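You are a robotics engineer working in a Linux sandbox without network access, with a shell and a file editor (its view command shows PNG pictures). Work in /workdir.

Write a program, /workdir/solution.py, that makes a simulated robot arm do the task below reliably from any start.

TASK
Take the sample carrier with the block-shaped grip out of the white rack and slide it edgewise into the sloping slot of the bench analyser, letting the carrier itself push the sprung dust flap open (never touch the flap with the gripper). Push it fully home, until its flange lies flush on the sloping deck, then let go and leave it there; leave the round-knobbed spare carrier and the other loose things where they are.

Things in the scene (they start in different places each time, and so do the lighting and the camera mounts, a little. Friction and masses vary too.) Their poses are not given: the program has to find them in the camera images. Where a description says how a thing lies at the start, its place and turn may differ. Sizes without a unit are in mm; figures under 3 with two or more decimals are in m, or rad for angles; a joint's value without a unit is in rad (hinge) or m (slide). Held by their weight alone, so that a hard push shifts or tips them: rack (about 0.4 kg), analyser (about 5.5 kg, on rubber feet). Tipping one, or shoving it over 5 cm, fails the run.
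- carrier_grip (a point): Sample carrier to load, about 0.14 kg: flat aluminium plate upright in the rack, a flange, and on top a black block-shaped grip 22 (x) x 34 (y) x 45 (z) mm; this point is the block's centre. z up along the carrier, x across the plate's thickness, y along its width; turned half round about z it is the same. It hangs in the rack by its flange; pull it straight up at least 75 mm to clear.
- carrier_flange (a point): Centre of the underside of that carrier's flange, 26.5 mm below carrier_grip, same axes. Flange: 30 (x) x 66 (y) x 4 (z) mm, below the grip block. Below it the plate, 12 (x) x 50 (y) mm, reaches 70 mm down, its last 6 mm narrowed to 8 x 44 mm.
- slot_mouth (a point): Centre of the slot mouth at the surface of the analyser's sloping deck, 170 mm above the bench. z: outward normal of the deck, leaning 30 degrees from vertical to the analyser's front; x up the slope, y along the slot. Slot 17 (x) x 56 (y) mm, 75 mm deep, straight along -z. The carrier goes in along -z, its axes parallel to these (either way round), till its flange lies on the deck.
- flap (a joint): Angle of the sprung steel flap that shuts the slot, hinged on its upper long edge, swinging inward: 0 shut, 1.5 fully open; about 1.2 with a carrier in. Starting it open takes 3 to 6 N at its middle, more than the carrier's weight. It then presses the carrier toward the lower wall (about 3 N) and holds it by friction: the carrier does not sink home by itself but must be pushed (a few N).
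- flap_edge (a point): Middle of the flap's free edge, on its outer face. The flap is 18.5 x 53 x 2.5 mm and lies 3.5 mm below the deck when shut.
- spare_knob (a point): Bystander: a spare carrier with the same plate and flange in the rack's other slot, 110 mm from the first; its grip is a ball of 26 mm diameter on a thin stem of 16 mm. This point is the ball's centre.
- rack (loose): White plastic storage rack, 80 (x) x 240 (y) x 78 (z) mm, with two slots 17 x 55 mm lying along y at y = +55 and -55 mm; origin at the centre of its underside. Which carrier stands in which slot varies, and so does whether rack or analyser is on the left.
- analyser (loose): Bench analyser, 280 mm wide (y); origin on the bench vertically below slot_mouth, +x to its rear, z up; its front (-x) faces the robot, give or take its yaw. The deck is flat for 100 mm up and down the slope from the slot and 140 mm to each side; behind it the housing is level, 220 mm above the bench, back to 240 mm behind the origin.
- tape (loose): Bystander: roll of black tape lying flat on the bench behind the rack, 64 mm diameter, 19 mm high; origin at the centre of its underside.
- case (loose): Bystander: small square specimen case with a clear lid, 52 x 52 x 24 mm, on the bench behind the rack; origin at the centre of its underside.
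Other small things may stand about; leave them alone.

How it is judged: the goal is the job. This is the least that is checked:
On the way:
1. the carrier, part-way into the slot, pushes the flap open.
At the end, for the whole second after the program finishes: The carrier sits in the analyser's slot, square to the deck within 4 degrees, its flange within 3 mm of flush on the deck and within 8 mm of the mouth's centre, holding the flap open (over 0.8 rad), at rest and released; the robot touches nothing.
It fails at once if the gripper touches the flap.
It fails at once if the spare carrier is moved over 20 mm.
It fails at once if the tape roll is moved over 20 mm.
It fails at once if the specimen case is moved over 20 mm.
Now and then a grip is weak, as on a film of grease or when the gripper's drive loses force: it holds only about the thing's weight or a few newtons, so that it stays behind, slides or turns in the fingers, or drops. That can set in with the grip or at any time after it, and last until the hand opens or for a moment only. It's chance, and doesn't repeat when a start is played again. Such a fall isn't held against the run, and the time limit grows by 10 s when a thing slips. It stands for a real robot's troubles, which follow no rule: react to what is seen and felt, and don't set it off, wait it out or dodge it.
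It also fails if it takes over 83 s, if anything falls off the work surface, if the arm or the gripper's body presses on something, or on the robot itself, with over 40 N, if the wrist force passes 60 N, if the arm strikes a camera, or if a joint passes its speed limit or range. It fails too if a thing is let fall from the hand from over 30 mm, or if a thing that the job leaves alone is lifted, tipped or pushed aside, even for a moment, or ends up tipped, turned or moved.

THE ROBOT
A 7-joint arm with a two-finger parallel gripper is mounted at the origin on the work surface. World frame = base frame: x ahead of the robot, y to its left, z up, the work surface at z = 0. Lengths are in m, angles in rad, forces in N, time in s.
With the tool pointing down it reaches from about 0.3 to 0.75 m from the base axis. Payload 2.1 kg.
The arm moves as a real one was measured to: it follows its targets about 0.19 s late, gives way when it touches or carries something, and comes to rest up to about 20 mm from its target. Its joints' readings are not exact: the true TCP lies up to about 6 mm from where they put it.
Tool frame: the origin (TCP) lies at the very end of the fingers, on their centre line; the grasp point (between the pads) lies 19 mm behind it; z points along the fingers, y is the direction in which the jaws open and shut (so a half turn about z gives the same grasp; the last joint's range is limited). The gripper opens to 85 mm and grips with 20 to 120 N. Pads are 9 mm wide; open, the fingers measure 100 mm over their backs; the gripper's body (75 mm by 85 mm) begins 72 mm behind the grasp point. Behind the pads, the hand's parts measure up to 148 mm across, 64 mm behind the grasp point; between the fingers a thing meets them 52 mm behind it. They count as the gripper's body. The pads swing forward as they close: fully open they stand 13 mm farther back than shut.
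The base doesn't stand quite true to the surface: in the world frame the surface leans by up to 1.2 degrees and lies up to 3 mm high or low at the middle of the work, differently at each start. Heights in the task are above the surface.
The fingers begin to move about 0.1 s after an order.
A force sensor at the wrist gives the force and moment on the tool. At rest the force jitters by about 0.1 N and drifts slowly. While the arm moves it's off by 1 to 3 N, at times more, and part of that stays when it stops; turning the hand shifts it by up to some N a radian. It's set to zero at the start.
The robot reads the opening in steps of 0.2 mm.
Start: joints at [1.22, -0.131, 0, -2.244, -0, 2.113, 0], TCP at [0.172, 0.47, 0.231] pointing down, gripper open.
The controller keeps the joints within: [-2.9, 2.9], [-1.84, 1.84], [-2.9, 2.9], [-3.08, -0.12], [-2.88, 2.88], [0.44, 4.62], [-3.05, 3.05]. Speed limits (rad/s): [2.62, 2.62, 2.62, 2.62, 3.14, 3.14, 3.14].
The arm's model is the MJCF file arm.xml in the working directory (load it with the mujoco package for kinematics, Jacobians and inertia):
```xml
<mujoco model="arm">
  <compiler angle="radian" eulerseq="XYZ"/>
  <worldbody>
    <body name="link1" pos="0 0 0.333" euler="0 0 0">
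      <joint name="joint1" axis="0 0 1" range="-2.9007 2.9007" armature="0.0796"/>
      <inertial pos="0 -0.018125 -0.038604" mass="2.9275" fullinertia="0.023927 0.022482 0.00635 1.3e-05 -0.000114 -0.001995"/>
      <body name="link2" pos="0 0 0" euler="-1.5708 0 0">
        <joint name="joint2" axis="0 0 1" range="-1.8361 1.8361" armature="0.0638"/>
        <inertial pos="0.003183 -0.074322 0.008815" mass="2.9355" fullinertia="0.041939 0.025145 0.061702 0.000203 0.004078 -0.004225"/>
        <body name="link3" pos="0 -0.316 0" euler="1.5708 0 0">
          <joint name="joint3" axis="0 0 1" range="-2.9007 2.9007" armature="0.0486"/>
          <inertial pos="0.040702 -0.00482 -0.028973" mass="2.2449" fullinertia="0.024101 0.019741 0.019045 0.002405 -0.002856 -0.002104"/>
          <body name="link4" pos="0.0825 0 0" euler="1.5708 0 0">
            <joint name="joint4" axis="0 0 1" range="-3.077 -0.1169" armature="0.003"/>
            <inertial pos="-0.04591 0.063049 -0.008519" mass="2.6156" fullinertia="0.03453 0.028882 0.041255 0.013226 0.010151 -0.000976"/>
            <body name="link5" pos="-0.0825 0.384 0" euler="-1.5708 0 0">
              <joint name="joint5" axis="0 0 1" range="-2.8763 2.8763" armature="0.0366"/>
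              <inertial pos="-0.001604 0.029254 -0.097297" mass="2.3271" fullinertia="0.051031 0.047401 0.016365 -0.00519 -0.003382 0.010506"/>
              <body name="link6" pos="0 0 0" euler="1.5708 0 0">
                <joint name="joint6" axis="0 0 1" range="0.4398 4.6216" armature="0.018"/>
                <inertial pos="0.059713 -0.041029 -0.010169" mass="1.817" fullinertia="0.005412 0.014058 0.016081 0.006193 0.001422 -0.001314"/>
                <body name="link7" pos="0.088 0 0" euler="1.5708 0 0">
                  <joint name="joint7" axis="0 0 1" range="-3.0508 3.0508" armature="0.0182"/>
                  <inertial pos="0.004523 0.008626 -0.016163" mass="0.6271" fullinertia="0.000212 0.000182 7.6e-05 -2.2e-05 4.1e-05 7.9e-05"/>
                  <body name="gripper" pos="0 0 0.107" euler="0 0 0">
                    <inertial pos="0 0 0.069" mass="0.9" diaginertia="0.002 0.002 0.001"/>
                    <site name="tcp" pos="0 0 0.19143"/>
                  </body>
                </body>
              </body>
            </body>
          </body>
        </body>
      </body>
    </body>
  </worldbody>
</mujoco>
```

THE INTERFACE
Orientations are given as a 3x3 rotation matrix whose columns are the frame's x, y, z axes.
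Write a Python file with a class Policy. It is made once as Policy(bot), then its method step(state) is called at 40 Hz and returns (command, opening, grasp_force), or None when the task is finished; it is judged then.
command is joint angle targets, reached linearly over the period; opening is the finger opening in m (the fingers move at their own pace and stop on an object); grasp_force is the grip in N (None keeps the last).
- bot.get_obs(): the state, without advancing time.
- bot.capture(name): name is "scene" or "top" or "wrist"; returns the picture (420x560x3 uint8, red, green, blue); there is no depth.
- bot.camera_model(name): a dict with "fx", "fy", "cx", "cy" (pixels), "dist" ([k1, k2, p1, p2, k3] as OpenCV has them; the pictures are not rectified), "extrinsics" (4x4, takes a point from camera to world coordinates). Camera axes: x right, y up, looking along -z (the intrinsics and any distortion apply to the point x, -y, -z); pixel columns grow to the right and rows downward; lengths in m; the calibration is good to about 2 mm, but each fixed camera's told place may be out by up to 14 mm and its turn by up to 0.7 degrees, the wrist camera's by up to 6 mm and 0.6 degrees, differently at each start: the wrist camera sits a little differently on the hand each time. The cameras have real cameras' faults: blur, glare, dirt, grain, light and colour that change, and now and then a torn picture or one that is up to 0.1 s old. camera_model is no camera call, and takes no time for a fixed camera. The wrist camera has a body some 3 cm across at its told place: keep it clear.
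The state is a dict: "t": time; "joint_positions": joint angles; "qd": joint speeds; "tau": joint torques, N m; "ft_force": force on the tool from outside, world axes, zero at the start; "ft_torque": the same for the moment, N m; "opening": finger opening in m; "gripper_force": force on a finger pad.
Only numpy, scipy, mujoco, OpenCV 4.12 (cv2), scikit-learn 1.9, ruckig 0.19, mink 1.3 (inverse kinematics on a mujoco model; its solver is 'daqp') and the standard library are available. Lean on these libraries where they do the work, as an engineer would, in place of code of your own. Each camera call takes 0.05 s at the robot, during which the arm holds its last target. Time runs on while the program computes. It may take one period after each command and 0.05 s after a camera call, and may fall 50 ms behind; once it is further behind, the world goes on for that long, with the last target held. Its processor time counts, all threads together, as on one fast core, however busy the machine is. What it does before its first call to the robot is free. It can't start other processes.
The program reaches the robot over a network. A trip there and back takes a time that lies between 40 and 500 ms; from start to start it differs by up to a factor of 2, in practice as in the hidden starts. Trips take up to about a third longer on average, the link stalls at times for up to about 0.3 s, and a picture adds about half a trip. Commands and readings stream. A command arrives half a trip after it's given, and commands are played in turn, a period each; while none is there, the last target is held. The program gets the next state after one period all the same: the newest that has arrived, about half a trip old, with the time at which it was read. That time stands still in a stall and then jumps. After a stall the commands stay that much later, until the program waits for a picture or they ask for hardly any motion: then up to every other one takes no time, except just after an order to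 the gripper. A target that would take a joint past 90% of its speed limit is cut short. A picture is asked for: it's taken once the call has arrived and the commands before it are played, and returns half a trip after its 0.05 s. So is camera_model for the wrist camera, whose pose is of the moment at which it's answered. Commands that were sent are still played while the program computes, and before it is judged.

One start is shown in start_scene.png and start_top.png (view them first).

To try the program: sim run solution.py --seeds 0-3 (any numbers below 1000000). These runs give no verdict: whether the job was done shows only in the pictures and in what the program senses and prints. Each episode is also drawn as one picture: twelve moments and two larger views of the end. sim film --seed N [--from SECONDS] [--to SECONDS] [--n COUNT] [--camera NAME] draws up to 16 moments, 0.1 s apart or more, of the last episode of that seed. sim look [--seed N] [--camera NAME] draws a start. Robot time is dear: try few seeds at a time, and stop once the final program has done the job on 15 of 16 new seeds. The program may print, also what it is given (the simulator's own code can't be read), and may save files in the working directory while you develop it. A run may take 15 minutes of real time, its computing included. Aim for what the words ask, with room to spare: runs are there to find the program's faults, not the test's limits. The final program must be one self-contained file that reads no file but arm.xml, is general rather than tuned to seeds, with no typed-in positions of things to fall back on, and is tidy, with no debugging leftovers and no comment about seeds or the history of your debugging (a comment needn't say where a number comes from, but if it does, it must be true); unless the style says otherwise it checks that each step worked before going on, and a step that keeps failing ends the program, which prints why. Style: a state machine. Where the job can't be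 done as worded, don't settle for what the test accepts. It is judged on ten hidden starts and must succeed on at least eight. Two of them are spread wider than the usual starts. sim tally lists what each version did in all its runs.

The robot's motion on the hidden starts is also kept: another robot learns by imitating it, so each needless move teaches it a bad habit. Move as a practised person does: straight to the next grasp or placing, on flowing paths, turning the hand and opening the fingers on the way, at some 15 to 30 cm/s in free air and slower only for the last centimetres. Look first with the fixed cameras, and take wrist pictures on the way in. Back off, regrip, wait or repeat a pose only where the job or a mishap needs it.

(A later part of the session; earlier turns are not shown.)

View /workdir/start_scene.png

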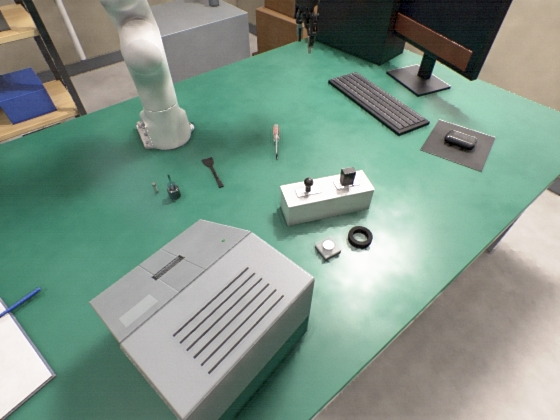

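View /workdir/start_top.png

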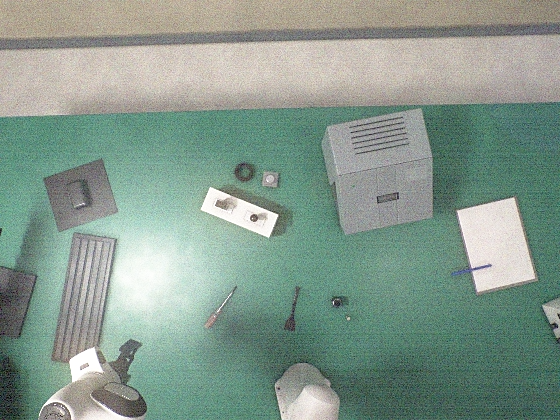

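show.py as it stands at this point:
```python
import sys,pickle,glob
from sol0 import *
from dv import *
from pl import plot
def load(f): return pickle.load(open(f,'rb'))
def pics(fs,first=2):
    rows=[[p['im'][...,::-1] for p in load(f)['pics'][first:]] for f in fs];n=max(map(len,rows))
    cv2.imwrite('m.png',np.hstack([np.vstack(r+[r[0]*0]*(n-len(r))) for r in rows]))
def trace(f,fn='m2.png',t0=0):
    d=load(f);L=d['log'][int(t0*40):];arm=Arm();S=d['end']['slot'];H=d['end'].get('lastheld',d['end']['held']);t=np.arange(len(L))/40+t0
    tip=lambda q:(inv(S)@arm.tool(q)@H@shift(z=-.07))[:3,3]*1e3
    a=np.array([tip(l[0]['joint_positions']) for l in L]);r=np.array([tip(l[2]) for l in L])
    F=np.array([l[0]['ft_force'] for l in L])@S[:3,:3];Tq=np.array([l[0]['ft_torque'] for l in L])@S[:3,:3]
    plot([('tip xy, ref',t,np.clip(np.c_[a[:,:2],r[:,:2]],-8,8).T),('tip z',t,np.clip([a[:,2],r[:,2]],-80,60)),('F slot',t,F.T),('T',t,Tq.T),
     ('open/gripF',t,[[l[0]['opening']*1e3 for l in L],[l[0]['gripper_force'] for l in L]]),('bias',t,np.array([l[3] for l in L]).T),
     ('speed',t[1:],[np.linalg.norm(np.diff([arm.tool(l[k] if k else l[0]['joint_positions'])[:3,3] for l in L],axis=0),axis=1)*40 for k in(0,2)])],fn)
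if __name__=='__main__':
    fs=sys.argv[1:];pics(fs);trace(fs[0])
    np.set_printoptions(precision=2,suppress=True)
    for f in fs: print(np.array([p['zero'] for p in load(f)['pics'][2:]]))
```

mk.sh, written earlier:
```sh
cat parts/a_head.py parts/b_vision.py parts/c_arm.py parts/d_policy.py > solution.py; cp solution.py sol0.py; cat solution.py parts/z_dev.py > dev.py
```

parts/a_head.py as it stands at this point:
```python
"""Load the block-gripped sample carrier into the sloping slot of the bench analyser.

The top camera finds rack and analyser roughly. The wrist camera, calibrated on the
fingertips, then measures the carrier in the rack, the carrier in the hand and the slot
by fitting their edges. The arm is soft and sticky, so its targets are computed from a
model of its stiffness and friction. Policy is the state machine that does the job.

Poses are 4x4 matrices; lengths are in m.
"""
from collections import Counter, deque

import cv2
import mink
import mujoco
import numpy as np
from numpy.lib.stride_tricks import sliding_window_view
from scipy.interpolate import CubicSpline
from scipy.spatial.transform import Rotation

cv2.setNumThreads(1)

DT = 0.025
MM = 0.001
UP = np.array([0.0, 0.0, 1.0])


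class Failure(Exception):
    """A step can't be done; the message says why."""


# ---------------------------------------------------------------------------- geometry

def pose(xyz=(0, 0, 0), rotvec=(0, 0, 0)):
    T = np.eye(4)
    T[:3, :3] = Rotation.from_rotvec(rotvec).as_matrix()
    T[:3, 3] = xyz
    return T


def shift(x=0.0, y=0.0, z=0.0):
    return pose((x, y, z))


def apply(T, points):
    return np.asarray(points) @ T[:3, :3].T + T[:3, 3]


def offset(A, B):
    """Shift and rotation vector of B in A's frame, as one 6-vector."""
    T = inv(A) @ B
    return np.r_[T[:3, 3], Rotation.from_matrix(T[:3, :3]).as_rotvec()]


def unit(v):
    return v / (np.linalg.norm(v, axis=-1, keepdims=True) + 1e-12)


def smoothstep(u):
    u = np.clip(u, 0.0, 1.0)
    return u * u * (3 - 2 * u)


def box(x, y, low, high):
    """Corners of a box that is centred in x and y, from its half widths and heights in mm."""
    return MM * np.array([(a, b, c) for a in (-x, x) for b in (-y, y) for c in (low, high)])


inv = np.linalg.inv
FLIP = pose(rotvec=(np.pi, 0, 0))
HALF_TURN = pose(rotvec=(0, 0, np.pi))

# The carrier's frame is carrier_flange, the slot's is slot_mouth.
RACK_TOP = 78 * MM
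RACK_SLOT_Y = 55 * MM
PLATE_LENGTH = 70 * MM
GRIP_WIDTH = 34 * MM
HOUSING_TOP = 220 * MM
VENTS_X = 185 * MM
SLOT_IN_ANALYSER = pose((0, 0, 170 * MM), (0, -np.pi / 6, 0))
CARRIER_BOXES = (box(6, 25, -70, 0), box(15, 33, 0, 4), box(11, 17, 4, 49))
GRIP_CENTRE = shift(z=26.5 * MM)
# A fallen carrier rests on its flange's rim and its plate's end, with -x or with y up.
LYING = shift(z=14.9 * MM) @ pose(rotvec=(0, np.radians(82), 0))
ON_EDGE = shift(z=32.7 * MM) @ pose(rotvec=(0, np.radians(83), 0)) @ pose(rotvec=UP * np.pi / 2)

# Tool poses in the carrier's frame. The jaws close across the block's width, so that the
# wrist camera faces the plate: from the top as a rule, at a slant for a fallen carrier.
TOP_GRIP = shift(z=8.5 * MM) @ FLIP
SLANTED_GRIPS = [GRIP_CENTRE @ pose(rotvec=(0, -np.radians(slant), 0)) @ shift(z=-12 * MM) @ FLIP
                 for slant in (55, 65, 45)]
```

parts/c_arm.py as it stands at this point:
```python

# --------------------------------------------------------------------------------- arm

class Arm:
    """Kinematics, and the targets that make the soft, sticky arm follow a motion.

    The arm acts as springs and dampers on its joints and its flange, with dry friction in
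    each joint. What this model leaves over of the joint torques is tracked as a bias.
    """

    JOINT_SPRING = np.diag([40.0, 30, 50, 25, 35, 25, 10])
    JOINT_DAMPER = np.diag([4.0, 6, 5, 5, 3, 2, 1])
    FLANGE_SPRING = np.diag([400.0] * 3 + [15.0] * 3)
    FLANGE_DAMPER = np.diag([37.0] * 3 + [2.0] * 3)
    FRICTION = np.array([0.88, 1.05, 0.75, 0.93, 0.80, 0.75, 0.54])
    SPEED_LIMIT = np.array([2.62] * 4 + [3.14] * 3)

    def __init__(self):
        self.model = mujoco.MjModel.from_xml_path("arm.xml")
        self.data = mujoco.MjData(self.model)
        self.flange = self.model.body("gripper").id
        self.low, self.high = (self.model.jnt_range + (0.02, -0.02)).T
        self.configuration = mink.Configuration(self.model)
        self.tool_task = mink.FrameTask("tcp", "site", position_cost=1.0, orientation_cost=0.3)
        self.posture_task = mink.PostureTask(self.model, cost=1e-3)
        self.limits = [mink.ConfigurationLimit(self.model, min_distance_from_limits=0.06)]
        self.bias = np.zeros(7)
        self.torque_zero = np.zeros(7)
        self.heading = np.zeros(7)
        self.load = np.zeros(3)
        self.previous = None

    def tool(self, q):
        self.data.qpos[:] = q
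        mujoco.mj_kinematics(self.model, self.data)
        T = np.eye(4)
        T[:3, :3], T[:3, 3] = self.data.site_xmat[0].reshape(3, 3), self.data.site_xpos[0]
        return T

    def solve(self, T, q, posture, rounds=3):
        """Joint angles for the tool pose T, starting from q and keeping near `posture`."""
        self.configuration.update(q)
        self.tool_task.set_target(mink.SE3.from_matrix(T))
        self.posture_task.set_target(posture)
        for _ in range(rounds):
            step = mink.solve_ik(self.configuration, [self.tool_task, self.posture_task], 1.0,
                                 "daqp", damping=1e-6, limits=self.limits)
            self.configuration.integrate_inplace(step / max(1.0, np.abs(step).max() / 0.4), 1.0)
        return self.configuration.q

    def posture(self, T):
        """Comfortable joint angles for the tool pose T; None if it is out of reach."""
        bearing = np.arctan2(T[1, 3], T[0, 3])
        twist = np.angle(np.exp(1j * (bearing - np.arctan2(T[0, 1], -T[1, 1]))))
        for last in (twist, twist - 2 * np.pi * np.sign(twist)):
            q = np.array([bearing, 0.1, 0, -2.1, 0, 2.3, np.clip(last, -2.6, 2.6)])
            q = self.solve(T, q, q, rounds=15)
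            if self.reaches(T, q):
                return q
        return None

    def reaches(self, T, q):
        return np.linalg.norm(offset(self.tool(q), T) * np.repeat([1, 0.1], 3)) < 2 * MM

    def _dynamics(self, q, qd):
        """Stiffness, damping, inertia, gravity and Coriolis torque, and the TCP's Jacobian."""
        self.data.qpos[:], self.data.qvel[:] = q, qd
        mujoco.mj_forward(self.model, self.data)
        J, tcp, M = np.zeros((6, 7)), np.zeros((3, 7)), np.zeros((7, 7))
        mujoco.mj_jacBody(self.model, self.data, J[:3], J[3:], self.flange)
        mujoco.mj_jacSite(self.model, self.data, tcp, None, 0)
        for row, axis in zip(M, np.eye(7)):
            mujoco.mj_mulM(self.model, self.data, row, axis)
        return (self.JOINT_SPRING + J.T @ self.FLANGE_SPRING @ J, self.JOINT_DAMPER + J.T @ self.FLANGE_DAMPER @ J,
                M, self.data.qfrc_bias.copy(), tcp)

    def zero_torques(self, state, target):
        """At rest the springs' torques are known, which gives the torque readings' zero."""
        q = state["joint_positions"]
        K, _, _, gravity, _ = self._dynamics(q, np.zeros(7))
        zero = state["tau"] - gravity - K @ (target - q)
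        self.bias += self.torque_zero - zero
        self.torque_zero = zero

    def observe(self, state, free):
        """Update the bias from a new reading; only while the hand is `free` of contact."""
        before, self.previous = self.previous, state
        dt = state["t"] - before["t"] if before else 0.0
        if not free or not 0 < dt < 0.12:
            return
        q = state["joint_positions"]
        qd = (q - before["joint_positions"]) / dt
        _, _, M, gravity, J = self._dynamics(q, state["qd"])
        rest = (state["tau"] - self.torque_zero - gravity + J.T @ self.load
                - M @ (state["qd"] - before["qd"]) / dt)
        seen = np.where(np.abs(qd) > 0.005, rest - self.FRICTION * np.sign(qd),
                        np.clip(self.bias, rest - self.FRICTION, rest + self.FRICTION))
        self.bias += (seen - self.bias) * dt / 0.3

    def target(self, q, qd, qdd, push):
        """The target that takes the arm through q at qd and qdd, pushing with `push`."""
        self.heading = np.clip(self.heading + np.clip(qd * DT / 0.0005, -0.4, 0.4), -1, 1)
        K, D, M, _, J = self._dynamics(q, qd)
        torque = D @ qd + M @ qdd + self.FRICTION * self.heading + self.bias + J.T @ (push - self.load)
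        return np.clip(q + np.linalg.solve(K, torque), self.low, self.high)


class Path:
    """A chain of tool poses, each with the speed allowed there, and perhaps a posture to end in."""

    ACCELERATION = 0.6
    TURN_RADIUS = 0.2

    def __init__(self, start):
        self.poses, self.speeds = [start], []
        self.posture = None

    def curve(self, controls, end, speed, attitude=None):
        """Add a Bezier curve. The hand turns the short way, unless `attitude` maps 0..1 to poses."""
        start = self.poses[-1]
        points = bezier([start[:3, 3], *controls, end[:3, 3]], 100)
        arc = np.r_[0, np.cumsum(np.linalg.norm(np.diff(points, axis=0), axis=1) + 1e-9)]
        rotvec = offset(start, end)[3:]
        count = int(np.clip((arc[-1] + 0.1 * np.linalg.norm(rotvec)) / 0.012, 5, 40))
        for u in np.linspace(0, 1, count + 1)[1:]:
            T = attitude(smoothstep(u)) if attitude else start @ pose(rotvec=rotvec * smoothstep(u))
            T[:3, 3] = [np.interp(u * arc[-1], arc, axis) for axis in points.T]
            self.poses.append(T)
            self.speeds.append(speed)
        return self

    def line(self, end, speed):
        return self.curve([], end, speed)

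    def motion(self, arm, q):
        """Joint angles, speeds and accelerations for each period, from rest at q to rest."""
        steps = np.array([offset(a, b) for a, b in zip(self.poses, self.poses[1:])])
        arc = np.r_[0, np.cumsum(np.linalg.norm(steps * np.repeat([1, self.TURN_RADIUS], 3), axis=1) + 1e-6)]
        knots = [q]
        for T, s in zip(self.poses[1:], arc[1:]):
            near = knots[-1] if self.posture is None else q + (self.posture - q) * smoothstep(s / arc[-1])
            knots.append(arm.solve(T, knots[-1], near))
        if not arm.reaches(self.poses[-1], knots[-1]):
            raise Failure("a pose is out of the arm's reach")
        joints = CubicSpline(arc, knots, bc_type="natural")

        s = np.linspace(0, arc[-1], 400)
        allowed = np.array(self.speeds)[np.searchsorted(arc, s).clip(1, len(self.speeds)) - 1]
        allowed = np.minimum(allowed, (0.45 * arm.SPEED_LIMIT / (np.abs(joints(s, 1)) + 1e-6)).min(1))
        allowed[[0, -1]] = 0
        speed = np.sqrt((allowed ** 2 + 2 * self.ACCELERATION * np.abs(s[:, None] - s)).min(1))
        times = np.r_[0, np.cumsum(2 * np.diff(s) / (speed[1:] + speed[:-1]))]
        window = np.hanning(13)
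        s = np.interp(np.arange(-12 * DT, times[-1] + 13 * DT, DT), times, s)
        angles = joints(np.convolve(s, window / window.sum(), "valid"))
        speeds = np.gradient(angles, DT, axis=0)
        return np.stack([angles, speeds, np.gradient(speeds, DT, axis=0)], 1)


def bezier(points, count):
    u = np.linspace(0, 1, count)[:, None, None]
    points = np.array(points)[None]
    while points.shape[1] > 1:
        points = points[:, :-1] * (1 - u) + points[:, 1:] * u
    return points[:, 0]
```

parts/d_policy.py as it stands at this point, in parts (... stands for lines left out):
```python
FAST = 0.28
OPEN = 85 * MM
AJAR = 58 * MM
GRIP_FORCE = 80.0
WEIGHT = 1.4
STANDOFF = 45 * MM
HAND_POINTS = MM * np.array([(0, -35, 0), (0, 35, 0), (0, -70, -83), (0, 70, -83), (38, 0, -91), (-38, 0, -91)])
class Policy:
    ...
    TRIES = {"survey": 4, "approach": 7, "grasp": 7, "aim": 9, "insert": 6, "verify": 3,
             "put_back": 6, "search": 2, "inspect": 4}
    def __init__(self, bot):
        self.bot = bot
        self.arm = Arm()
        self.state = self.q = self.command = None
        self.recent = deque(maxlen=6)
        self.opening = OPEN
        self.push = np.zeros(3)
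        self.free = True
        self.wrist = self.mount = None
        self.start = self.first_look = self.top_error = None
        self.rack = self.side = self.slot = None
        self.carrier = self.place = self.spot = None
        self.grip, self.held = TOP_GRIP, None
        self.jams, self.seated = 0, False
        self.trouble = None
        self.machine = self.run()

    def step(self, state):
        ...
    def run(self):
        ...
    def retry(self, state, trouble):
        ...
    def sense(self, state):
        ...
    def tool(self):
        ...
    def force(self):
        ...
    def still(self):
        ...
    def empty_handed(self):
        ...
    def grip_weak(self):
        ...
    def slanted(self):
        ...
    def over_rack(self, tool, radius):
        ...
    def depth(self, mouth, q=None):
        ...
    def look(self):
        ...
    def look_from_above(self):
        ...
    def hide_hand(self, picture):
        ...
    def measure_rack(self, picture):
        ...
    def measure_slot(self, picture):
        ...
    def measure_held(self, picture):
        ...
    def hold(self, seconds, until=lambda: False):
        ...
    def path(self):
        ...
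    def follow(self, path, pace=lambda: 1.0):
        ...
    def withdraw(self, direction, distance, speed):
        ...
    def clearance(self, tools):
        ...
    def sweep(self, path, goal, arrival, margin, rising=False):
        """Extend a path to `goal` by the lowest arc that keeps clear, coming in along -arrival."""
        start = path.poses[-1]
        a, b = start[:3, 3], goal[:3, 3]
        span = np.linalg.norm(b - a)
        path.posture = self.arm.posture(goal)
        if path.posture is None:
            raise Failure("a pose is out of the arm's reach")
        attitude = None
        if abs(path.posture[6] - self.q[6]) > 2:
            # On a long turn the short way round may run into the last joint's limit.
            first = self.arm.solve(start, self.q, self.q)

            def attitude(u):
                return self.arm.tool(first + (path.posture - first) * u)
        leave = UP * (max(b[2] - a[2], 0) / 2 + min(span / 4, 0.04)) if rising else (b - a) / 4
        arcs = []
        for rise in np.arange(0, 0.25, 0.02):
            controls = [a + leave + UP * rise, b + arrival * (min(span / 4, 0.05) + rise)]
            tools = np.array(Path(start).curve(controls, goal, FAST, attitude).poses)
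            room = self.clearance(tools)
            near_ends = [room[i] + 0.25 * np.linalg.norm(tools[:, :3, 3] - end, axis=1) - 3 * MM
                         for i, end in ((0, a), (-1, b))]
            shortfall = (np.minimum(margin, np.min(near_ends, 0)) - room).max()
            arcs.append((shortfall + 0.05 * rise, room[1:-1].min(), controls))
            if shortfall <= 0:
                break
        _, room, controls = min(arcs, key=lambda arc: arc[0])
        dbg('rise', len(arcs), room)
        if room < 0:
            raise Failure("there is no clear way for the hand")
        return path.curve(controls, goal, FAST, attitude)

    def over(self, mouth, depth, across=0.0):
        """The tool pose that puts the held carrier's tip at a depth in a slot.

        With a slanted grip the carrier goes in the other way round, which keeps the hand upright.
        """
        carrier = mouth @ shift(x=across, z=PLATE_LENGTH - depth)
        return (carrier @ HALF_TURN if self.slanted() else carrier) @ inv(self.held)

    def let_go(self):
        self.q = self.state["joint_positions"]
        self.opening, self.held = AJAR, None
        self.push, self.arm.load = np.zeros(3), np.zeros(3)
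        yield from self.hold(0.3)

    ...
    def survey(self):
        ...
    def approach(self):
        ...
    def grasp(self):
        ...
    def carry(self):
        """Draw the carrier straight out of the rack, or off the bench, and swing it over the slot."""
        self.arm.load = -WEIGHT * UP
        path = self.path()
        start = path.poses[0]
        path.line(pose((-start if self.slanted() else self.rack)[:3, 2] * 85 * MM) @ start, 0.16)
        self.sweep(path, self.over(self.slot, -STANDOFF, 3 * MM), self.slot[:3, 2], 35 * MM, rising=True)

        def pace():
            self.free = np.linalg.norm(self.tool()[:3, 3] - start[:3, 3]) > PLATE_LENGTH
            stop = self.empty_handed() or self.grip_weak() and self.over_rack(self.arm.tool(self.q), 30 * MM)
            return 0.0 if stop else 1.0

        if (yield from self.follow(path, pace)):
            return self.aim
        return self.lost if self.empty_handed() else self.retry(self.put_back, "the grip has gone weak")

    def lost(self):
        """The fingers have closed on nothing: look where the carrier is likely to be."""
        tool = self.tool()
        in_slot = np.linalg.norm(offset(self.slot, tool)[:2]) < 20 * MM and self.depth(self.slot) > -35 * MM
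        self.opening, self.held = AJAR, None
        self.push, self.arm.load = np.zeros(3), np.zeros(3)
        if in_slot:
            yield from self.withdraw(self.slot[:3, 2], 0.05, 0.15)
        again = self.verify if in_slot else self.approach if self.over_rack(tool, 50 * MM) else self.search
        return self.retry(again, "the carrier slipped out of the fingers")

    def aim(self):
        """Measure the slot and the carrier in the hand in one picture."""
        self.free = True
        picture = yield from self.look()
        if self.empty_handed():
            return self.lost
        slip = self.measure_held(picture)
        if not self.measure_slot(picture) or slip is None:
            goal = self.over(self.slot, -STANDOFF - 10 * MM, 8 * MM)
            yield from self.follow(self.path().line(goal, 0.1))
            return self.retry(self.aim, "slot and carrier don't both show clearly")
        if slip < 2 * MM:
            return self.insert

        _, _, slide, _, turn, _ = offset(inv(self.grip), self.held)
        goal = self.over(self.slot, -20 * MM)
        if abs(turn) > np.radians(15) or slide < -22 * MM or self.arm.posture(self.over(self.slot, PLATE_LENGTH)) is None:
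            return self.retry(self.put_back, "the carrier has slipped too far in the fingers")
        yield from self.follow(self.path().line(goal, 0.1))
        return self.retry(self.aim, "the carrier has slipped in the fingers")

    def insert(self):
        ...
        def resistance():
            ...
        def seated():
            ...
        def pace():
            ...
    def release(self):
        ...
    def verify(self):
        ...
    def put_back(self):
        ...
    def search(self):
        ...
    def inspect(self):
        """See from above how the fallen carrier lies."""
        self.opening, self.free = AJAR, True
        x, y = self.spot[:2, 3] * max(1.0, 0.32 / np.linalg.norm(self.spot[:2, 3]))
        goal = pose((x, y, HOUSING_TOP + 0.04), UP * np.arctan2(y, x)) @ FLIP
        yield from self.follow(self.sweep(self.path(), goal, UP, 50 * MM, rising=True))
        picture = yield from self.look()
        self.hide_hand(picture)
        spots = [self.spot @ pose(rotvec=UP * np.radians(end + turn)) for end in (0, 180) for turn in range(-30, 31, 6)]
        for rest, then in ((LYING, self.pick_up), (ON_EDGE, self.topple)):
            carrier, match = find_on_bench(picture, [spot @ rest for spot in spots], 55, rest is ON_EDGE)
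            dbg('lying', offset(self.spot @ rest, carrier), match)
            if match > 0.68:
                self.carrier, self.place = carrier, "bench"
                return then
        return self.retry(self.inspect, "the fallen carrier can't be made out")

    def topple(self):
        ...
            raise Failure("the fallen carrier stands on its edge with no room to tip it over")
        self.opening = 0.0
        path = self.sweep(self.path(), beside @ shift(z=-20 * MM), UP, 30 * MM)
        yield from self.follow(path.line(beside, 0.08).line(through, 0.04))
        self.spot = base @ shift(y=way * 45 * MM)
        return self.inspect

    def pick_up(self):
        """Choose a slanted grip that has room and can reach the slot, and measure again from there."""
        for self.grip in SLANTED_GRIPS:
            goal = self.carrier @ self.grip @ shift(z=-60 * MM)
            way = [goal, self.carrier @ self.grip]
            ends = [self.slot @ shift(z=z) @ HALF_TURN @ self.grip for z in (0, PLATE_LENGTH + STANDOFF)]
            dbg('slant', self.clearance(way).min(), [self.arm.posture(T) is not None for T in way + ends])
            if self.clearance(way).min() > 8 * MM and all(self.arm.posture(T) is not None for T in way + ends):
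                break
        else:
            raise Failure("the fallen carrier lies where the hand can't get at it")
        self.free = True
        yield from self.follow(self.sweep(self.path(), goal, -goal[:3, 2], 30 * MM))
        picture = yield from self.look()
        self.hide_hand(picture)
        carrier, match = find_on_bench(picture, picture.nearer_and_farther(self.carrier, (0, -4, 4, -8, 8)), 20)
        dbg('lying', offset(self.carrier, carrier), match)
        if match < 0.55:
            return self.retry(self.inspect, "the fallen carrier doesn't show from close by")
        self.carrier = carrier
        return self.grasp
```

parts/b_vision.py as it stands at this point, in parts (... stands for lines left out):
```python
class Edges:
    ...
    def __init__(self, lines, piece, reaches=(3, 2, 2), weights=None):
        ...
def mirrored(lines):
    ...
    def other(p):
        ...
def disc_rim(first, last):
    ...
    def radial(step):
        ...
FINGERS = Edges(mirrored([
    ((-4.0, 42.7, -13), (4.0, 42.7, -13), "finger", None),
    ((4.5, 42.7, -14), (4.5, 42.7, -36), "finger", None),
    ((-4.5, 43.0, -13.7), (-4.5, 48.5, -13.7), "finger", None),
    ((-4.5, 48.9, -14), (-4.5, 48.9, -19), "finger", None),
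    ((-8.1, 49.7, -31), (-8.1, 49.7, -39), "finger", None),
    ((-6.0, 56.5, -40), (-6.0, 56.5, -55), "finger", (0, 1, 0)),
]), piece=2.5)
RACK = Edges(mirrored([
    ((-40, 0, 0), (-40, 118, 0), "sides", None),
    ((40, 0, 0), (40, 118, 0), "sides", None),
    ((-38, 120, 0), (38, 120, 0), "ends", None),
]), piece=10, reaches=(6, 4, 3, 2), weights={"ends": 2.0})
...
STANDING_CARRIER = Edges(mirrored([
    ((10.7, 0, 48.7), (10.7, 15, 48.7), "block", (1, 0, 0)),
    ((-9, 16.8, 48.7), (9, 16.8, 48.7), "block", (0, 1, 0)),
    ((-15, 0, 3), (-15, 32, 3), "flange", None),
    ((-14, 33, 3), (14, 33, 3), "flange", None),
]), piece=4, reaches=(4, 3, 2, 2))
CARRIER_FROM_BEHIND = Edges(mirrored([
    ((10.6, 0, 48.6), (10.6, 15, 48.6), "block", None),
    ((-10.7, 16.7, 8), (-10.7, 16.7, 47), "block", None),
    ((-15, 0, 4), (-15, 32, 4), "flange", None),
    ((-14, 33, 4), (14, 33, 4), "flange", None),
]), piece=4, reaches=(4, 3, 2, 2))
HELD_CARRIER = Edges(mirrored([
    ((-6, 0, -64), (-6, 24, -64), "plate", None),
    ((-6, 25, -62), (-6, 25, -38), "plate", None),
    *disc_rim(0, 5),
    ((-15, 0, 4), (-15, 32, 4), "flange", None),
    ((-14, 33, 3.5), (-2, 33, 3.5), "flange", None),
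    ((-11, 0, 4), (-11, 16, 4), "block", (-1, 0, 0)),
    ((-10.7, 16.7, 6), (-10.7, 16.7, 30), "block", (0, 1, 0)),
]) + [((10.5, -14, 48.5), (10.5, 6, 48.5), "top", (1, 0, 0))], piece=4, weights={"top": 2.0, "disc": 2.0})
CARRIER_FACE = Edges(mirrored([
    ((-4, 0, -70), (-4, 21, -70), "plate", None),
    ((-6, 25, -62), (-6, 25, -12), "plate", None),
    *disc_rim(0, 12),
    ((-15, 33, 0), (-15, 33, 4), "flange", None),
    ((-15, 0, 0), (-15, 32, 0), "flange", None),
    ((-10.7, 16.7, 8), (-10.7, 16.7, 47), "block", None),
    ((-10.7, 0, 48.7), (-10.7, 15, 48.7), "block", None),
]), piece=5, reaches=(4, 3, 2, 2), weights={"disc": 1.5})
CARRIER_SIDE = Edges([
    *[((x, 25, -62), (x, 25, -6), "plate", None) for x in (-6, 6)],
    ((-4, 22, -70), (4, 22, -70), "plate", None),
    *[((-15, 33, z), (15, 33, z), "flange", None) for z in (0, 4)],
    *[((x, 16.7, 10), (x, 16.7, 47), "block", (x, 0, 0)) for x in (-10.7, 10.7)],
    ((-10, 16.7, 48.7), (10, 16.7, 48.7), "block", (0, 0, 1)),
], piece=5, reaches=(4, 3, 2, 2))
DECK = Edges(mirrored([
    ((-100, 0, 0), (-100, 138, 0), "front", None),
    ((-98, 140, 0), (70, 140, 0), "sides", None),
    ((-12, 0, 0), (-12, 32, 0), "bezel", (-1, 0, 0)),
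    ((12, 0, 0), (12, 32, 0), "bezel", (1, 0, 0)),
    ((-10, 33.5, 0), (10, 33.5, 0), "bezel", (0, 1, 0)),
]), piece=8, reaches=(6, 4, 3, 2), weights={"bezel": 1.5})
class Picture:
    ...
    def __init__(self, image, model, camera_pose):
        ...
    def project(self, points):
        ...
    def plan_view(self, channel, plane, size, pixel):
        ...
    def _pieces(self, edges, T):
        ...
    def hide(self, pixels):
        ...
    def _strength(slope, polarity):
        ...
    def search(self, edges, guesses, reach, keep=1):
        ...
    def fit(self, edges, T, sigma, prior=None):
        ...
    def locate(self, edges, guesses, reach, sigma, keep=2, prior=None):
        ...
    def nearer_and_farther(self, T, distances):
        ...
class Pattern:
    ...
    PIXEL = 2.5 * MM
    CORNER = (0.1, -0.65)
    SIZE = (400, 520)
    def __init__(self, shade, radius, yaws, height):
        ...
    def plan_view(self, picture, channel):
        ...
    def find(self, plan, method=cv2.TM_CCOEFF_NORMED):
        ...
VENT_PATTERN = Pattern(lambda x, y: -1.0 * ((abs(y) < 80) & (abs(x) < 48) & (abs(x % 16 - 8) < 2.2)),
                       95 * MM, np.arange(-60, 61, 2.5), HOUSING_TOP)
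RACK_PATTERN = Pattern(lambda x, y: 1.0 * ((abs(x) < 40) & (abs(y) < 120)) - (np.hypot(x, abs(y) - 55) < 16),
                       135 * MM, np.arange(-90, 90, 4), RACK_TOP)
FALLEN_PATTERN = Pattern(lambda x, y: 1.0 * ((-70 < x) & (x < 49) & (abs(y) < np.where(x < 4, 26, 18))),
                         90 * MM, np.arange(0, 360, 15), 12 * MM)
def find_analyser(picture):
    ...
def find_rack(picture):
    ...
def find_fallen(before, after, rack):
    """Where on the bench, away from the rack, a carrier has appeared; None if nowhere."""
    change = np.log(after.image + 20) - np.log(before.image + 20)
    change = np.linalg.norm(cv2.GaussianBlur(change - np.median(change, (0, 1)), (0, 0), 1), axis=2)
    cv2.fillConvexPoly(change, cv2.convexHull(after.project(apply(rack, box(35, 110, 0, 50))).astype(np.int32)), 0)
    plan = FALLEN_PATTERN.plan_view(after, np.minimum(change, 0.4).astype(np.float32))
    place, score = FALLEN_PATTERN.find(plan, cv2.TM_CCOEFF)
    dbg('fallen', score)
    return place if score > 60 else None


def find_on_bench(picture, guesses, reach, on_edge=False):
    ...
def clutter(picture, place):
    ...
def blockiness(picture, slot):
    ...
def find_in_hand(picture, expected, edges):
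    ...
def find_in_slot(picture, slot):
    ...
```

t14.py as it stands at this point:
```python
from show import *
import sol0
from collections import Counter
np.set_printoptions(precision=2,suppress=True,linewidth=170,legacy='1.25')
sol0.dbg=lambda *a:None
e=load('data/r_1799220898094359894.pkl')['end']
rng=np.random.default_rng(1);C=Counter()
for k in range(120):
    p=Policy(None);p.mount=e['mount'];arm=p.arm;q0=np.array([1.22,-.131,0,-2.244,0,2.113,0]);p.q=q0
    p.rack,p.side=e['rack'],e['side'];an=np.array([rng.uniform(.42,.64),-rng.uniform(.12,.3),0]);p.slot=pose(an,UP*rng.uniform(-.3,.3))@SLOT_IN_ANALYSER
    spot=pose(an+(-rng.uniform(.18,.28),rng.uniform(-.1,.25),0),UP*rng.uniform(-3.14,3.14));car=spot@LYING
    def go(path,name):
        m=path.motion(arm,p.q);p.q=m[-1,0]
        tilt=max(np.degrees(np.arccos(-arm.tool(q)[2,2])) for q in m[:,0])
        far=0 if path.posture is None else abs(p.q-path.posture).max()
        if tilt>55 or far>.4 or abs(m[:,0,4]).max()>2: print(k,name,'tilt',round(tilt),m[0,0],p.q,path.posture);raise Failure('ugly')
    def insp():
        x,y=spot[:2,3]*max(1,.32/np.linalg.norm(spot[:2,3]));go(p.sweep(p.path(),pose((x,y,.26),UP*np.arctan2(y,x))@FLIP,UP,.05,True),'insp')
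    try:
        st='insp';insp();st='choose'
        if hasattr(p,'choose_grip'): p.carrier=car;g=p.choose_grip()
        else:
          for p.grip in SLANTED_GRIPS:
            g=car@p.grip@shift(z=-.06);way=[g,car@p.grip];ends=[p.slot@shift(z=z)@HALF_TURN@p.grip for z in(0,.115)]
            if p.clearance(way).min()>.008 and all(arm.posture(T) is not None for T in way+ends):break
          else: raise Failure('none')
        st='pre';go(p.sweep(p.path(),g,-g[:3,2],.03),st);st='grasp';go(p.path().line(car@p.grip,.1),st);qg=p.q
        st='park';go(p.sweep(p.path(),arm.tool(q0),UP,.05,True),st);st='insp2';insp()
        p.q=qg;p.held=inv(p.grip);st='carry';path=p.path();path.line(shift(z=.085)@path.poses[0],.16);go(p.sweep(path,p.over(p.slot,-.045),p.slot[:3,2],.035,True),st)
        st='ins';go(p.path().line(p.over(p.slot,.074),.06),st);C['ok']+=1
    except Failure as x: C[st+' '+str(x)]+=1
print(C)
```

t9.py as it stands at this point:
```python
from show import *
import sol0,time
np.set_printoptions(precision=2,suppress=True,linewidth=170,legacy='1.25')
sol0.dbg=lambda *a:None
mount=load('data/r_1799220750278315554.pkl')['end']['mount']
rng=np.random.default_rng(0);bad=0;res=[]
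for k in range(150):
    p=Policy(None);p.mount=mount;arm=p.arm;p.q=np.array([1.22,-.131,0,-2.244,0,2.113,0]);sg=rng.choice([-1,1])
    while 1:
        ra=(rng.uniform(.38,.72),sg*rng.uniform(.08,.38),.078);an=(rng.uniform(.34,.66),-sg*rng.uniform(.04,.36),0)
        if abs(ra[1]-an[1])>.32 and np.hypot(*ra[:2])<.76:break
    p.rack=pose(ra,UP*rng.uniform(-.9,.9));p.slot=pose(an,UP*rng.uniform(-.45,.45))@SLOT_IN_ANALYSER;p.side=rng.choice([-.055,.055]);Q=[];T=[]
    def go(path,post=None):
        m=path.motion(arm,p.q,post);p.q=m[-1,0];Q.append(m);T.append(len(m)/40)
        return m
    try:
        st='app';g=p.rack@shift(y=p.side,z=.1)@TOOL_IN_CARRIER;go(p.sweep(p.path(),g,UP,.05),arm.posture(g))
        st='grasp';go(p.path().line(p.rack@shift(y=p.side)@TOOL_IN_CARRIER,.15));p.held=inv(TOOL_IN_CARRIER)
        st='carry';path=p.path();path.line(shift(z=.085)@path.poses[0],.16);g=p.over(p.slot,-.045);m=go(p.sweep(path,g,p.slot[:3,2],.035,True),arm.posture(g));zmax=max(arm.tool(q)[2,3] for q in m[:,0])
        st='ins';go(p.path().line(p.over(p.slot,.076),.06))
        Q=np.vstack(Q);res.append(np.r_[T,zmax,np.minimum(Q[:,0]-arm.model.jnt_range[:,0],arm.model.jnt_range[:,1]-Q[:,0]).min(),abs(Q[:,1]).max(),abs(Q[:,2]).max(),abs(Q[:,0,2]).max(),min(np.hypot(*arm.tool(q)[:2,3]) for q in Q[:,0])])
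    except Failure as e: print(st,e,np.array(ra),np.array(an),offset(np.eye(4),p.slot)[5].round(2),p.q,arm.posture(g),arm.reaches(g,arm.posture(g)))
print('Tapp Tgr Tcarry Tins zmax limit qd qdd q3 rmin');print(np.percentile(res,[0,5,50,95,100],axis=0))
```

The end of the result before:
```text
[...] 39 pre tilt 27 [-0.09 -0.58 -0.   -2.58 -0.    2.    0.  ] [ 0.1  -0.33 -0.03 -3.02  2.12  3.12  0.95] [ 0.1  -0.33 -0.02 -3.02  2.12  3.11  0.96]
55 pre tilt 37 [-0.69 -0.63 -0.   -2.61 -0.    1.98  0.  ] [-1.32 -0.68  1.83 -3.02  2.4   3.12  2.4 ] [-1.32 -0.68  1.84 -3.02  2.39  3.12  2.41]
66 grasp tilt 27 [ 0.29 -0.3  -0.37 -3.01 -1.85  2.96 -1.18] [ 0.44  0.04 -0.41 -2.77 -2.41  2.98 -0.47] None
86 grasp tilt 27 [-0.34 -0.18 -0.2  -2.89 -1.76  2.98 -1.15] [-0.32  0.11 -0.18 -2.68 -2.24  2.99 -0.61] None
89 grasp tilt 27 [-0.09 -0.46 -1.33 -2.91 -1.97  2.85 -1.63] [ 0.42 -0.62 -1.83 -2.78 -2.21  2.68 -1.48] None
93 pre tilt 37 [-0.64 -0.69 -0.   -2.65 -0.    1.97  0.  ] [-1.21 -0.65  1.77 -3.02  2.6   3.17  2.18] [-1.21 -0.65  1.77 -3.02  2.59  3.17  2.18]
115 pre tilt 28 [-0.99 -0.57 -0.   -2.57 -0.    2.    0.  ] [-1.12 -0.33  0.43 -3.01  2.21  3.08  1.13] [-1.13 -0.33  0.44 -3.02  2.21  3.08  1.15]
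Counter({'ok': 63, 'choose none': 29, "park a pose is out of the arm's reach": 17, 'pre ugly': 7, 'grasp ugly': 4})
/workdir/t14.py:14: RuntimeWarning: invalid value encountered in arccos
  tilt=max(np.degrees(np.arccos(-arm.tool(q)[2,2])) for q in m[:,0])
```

```bash
cd /workdir; python - <<'E'
def rep(a,b):
    global s
    assert s.count(a)==1,(s.count(a),a)
    s=s.replace(a,b)
s=open('parts/a_head.py').read()
rep("(55, 65, 45)","(55, 65, 45, 72, 38)")
open('parts/a_head.py','w').write(s)
s=open('parts/c_arm.py').read()
rep("            if self.reaches(T, q):","            if self.reaches(T, q) and self.uncramped(q) and abs(q[4]) < 1.5:")
rep("    def _dynamics(",'''    def uncramped(self, q):
        """Whether wrist and hand keep well clear of the arm's own column."""
        points = np.array([self.tool(q)[:3, 3], self.data.xpos[self.flange], self.data.body("link6").xpos])
        points[:, 2] -= points[:, 2].clip(0, self.data.body("link2").xpos[2])
        return np.linalg.norm(points, axis=1).min() > 0.18

    def _dynamics(''')
rep('''"""A chain of tool poses, each with the speed allowed there, and perhaps a posture to end in."""''','''"""A chain of tool poses, each with the speed allowed there and perhaps a posture to keep near."""''')
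rep('''[start], []
        self.posture = None''','''[start], []
        self.guides = [None]''')
rep('''    def curve(self, controls, end, speed, attitude=None):
        """Add a Bezier curve. The hand turns the short way, unless `attitude` maps 0..1 to poses."""''','''    def curve(self, controls, end, speed, postures=None, arm=None):
        """Add a Bezier curve, along which the arm may pass from one posture to another.

        The hand turns the short way or, if `arm` is given, as it does between the postures.
        """''')
rep('''            T = attitude(smoothstep(u)) if attitude else start @ pose(rotvec=rotvec * smoothstep(u))
''','''            guide = postures[0] + (postures[1] - postures[0]) * smoothstep(u) if postures else None
            T = arm.tool(guide) if arm else start @ pose(rotvec=rotvec * smoothstep(u))
''')
rep("            self.speeds.append(speed)\n","            self.speeds.append(speed)\n            self.guides.append(guide)\n")
a=s.index("        for T, s in zip(self.poses[1:], arc[1:])");b=s.index("        joints = CubicSpline")
s=s[:a]+'''        for T, before, guide in zip(self.poses[1:], self.guides, self.guides[1:]):
            seed = knots[-1] if before is None or guide is None else knots[-1] + guide - before
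            knots.append(arm.solve(T, seed.clip(arm.low + 0.05, arm.high - 0.05), seed if guide is None else guide))
        if not arm.reaches(self.poses[-1], knots[-1]) or not all(map(arm.uncramped, knots)):
            raise Failure("a move is out of the arm's reach")
'''+s[b:]
open('parts/c_arm.py','w').write(s)
s=open('parts/d_policy.py').read()
a=s.index("        path.posture = self.arm.posture(goal)");b=s.index("        leave = ")
s=s[:a]+'''        postures = self.arm.solve(start, self.q, self.q), self.arm.posture(goal)
        if postures[1] is None:
            raise Failure("a pose is out of the arm's reach")
        # On a long turn the short way round may run into the last joint's limit.
        turning = self.arm if abs(postures[1][6] - postures[0][6]) > 2 else None
'''+s[b:]
s=s.replace("FAST, attitude)","FAST, postures, turning)")
rep("(-start if self.slanted() else self.rack)[:3, 2]","self.rack[:3, 2]")
a=s.index("    def pick_up(");b=s.index("        self.free = True\n        yield from self.follow(self.sweep(self.path(), goal, -goal")
s=s[:a]+'''    def pick_up(self):
        """Come in at a slant to the fallen carrier's grip, and measure it again from there."""
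        goal = self.choose_grip()
'''+s[b:]
rep("    def let_go(",'''    def choose_grip(self):
        """Choose a slanted grip that works on the bench and at the slot; returns the pose before it."""
        for back in (60 * MM, 35 * MM):
            for grip in SLANTED_GRIPS:
                grasp = self.carrier @ grip
                way = [grasp @ shift(z=-back), grasp, shift(z=85 * MM) @ grasp]
                ends = [self.slot @ shift(z=z) @ HALF_TURN @ grip for z in (0, PLATE_LENGTH + STANDOFF)]
                if self.clearance(way).min() > 8 * MM and all(self.arm.posture(T) is not None for T in way + ends):
                    self.grip = grip
                    return way[0]
        raise Failure("the fallen carrier lies where the hand can't get at it")

    def let_go(''')
rep('''        again = self.verify if in_slot else self.approach if self.over_rack(tool, 50 * MM) else self.search
''','''            again = self.verify
        elif self.over_rack(tool, 50 * MM):
            again = self.approach
        elif self.place == "bench" and np.linalg.norm(offset(self.carrier @ self.grip, tool)[:3]) < 0.1:
            again = self.inspect
        else:
            again = self.search
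''')
rep('''                self.carrier, self.place = carrier, "bench"
''','''                self.carrier, self.place, self.spot = carrier, "bench", carrier @ inv(rest)
''')
open('parts/d_policy.py','w').write(s)
s=open('parts/b_vision.py').read()
rep('''    change = np.linalg.norm(cv2.GaussianBlur(change - np.median(change, (0, 1)), (0, 0), 1), axis=2)
''','''    # Light and glare change smoothly over the picture; a thing does not.
    change = np.linalg.norm(cv2.GaussianBlur(change, (0, 0), 1) - cv2.blur(change, (31, 31)), axis=2)
''')
rep("box(35, 110, 0, 50)","box(55, 125, 0, 50)")
open('parts/b_vision.py','w').write(s)
E
sh mk.sh; sed -i 's/far=0 if path.posture is None else abs(p.q-path.posture).max()/far=0 if path.guides[-1] is None else abs(p.q-path.guides[-1]).max()/; s/,path.posture);raise/);raise/; s/np.arccos(-arm.tool(q)\[2,2\])/np.arccos(min(1,-arm.tool(q)[2,2]))/' t14.py; python t14.py
sed -i 's/path.motion(arm,p.q,post)/path.motion(arm,p.q)/; s/,arm.posture(g),arm.reaches(g,arm.posture(g))//; s/TOOL_IN_CARRIER/TOP_GRIP/g' t9.py; python t9.py
python - <<'E'
from show import *
import sol0
sol0.dbg=lambda *a:print(a,end=' ')
out=[]
for f in sorted(glob.glob('data/r_*')):
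    P=load(f)['pics'];pic=lambda i:Picture(P[i]['im'],P[i]['model'],P[i]['pose'])
    I=[k for k,p in enumerate(P) if p['pose'][2,3]>1]
    if len(I)<2 or P[I[1]]['st']['opening']>.08 or np.abs(P[I[1]]['st']['joint_positions'][0]-1.22)>.3:continue
    i=I[1];r0=find_rack(pic(0));T=find_fallen(pic(0),pic(i),r0);im=pic(i).image[...,::-1].astype('u1').copy()
    if T is not None: cv2.circle(im,tuple(pic(i).project(T[:3,3]).astype(int).tolist()),25,(0,0,255))
    out.append(im[140:380,150:470])
sheet(out,5)
E
```

View /workdir/m.png

```text
86 pre tilt 37 [-0.45 -0.37 -0.   -2.41 -0.    2.04 -0.  ] [-1.39 -0.84  1.82 -2.89  2.29  2.91  2.27]
Counter({'ok': 67, "choose the fallen carrier lies where the hand can't get at it": 28, "park a move is out of the arm's reach": 21, "grasp a move is out of the arm's reach": 2, 'pre ugly': 1, 'carry there is no clear way for the hand': 1})
app a pose is out of the arm's reach [0.67 0.35 0.08] [ 0.36 -0.04  0.  ] -0.09 [ 1.22 -0.13  0.   -2.24  0.    2.11  0.  ]
app a pose is out of the arm's reach [0.69 0.31 0.08] [ 0.5  -0.31  0.  ] 0.15 [ 1.22 -0.13  0.   -2.24  0.    2.11  0.  ]
Tapp Tgr Tcarry Tins zmax limit qd qdd q3 rmin
[[1.6  1.25 2.6  2.45 0.29 0.06 0.59 1.71 0.05 0.31]
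 [2.18 1.25 2.89 2.45 0.29 0.06 0.7  2.4  0.07 0.32]
 [3.56 1.25 3.45 2.45 0.31 0.39 1.04 3.46 0.22 0.39]
 [4.34 1.25 4.   2.45 0.35 0.67 1.41 6.04 0.41 0.5 ]
 [4.47 1.25 4.5  2.45 0.45 0.83 1.42 9.42 0.89 0.5 ]]
('fallen', 191.01942443847656) ('fallen', 202.96871948242188) ('fallen', 206.153076171875) ('fallen', 151.9592742919922) ('fallen', 198.37640380859375) ('fallen', 152.17266845703125) ('fallen', 156.7398223876953) ('fallen', 210.03778076171875) ('fallen', 193.77842712402344) ('fallen', 212.1737823486328)
```

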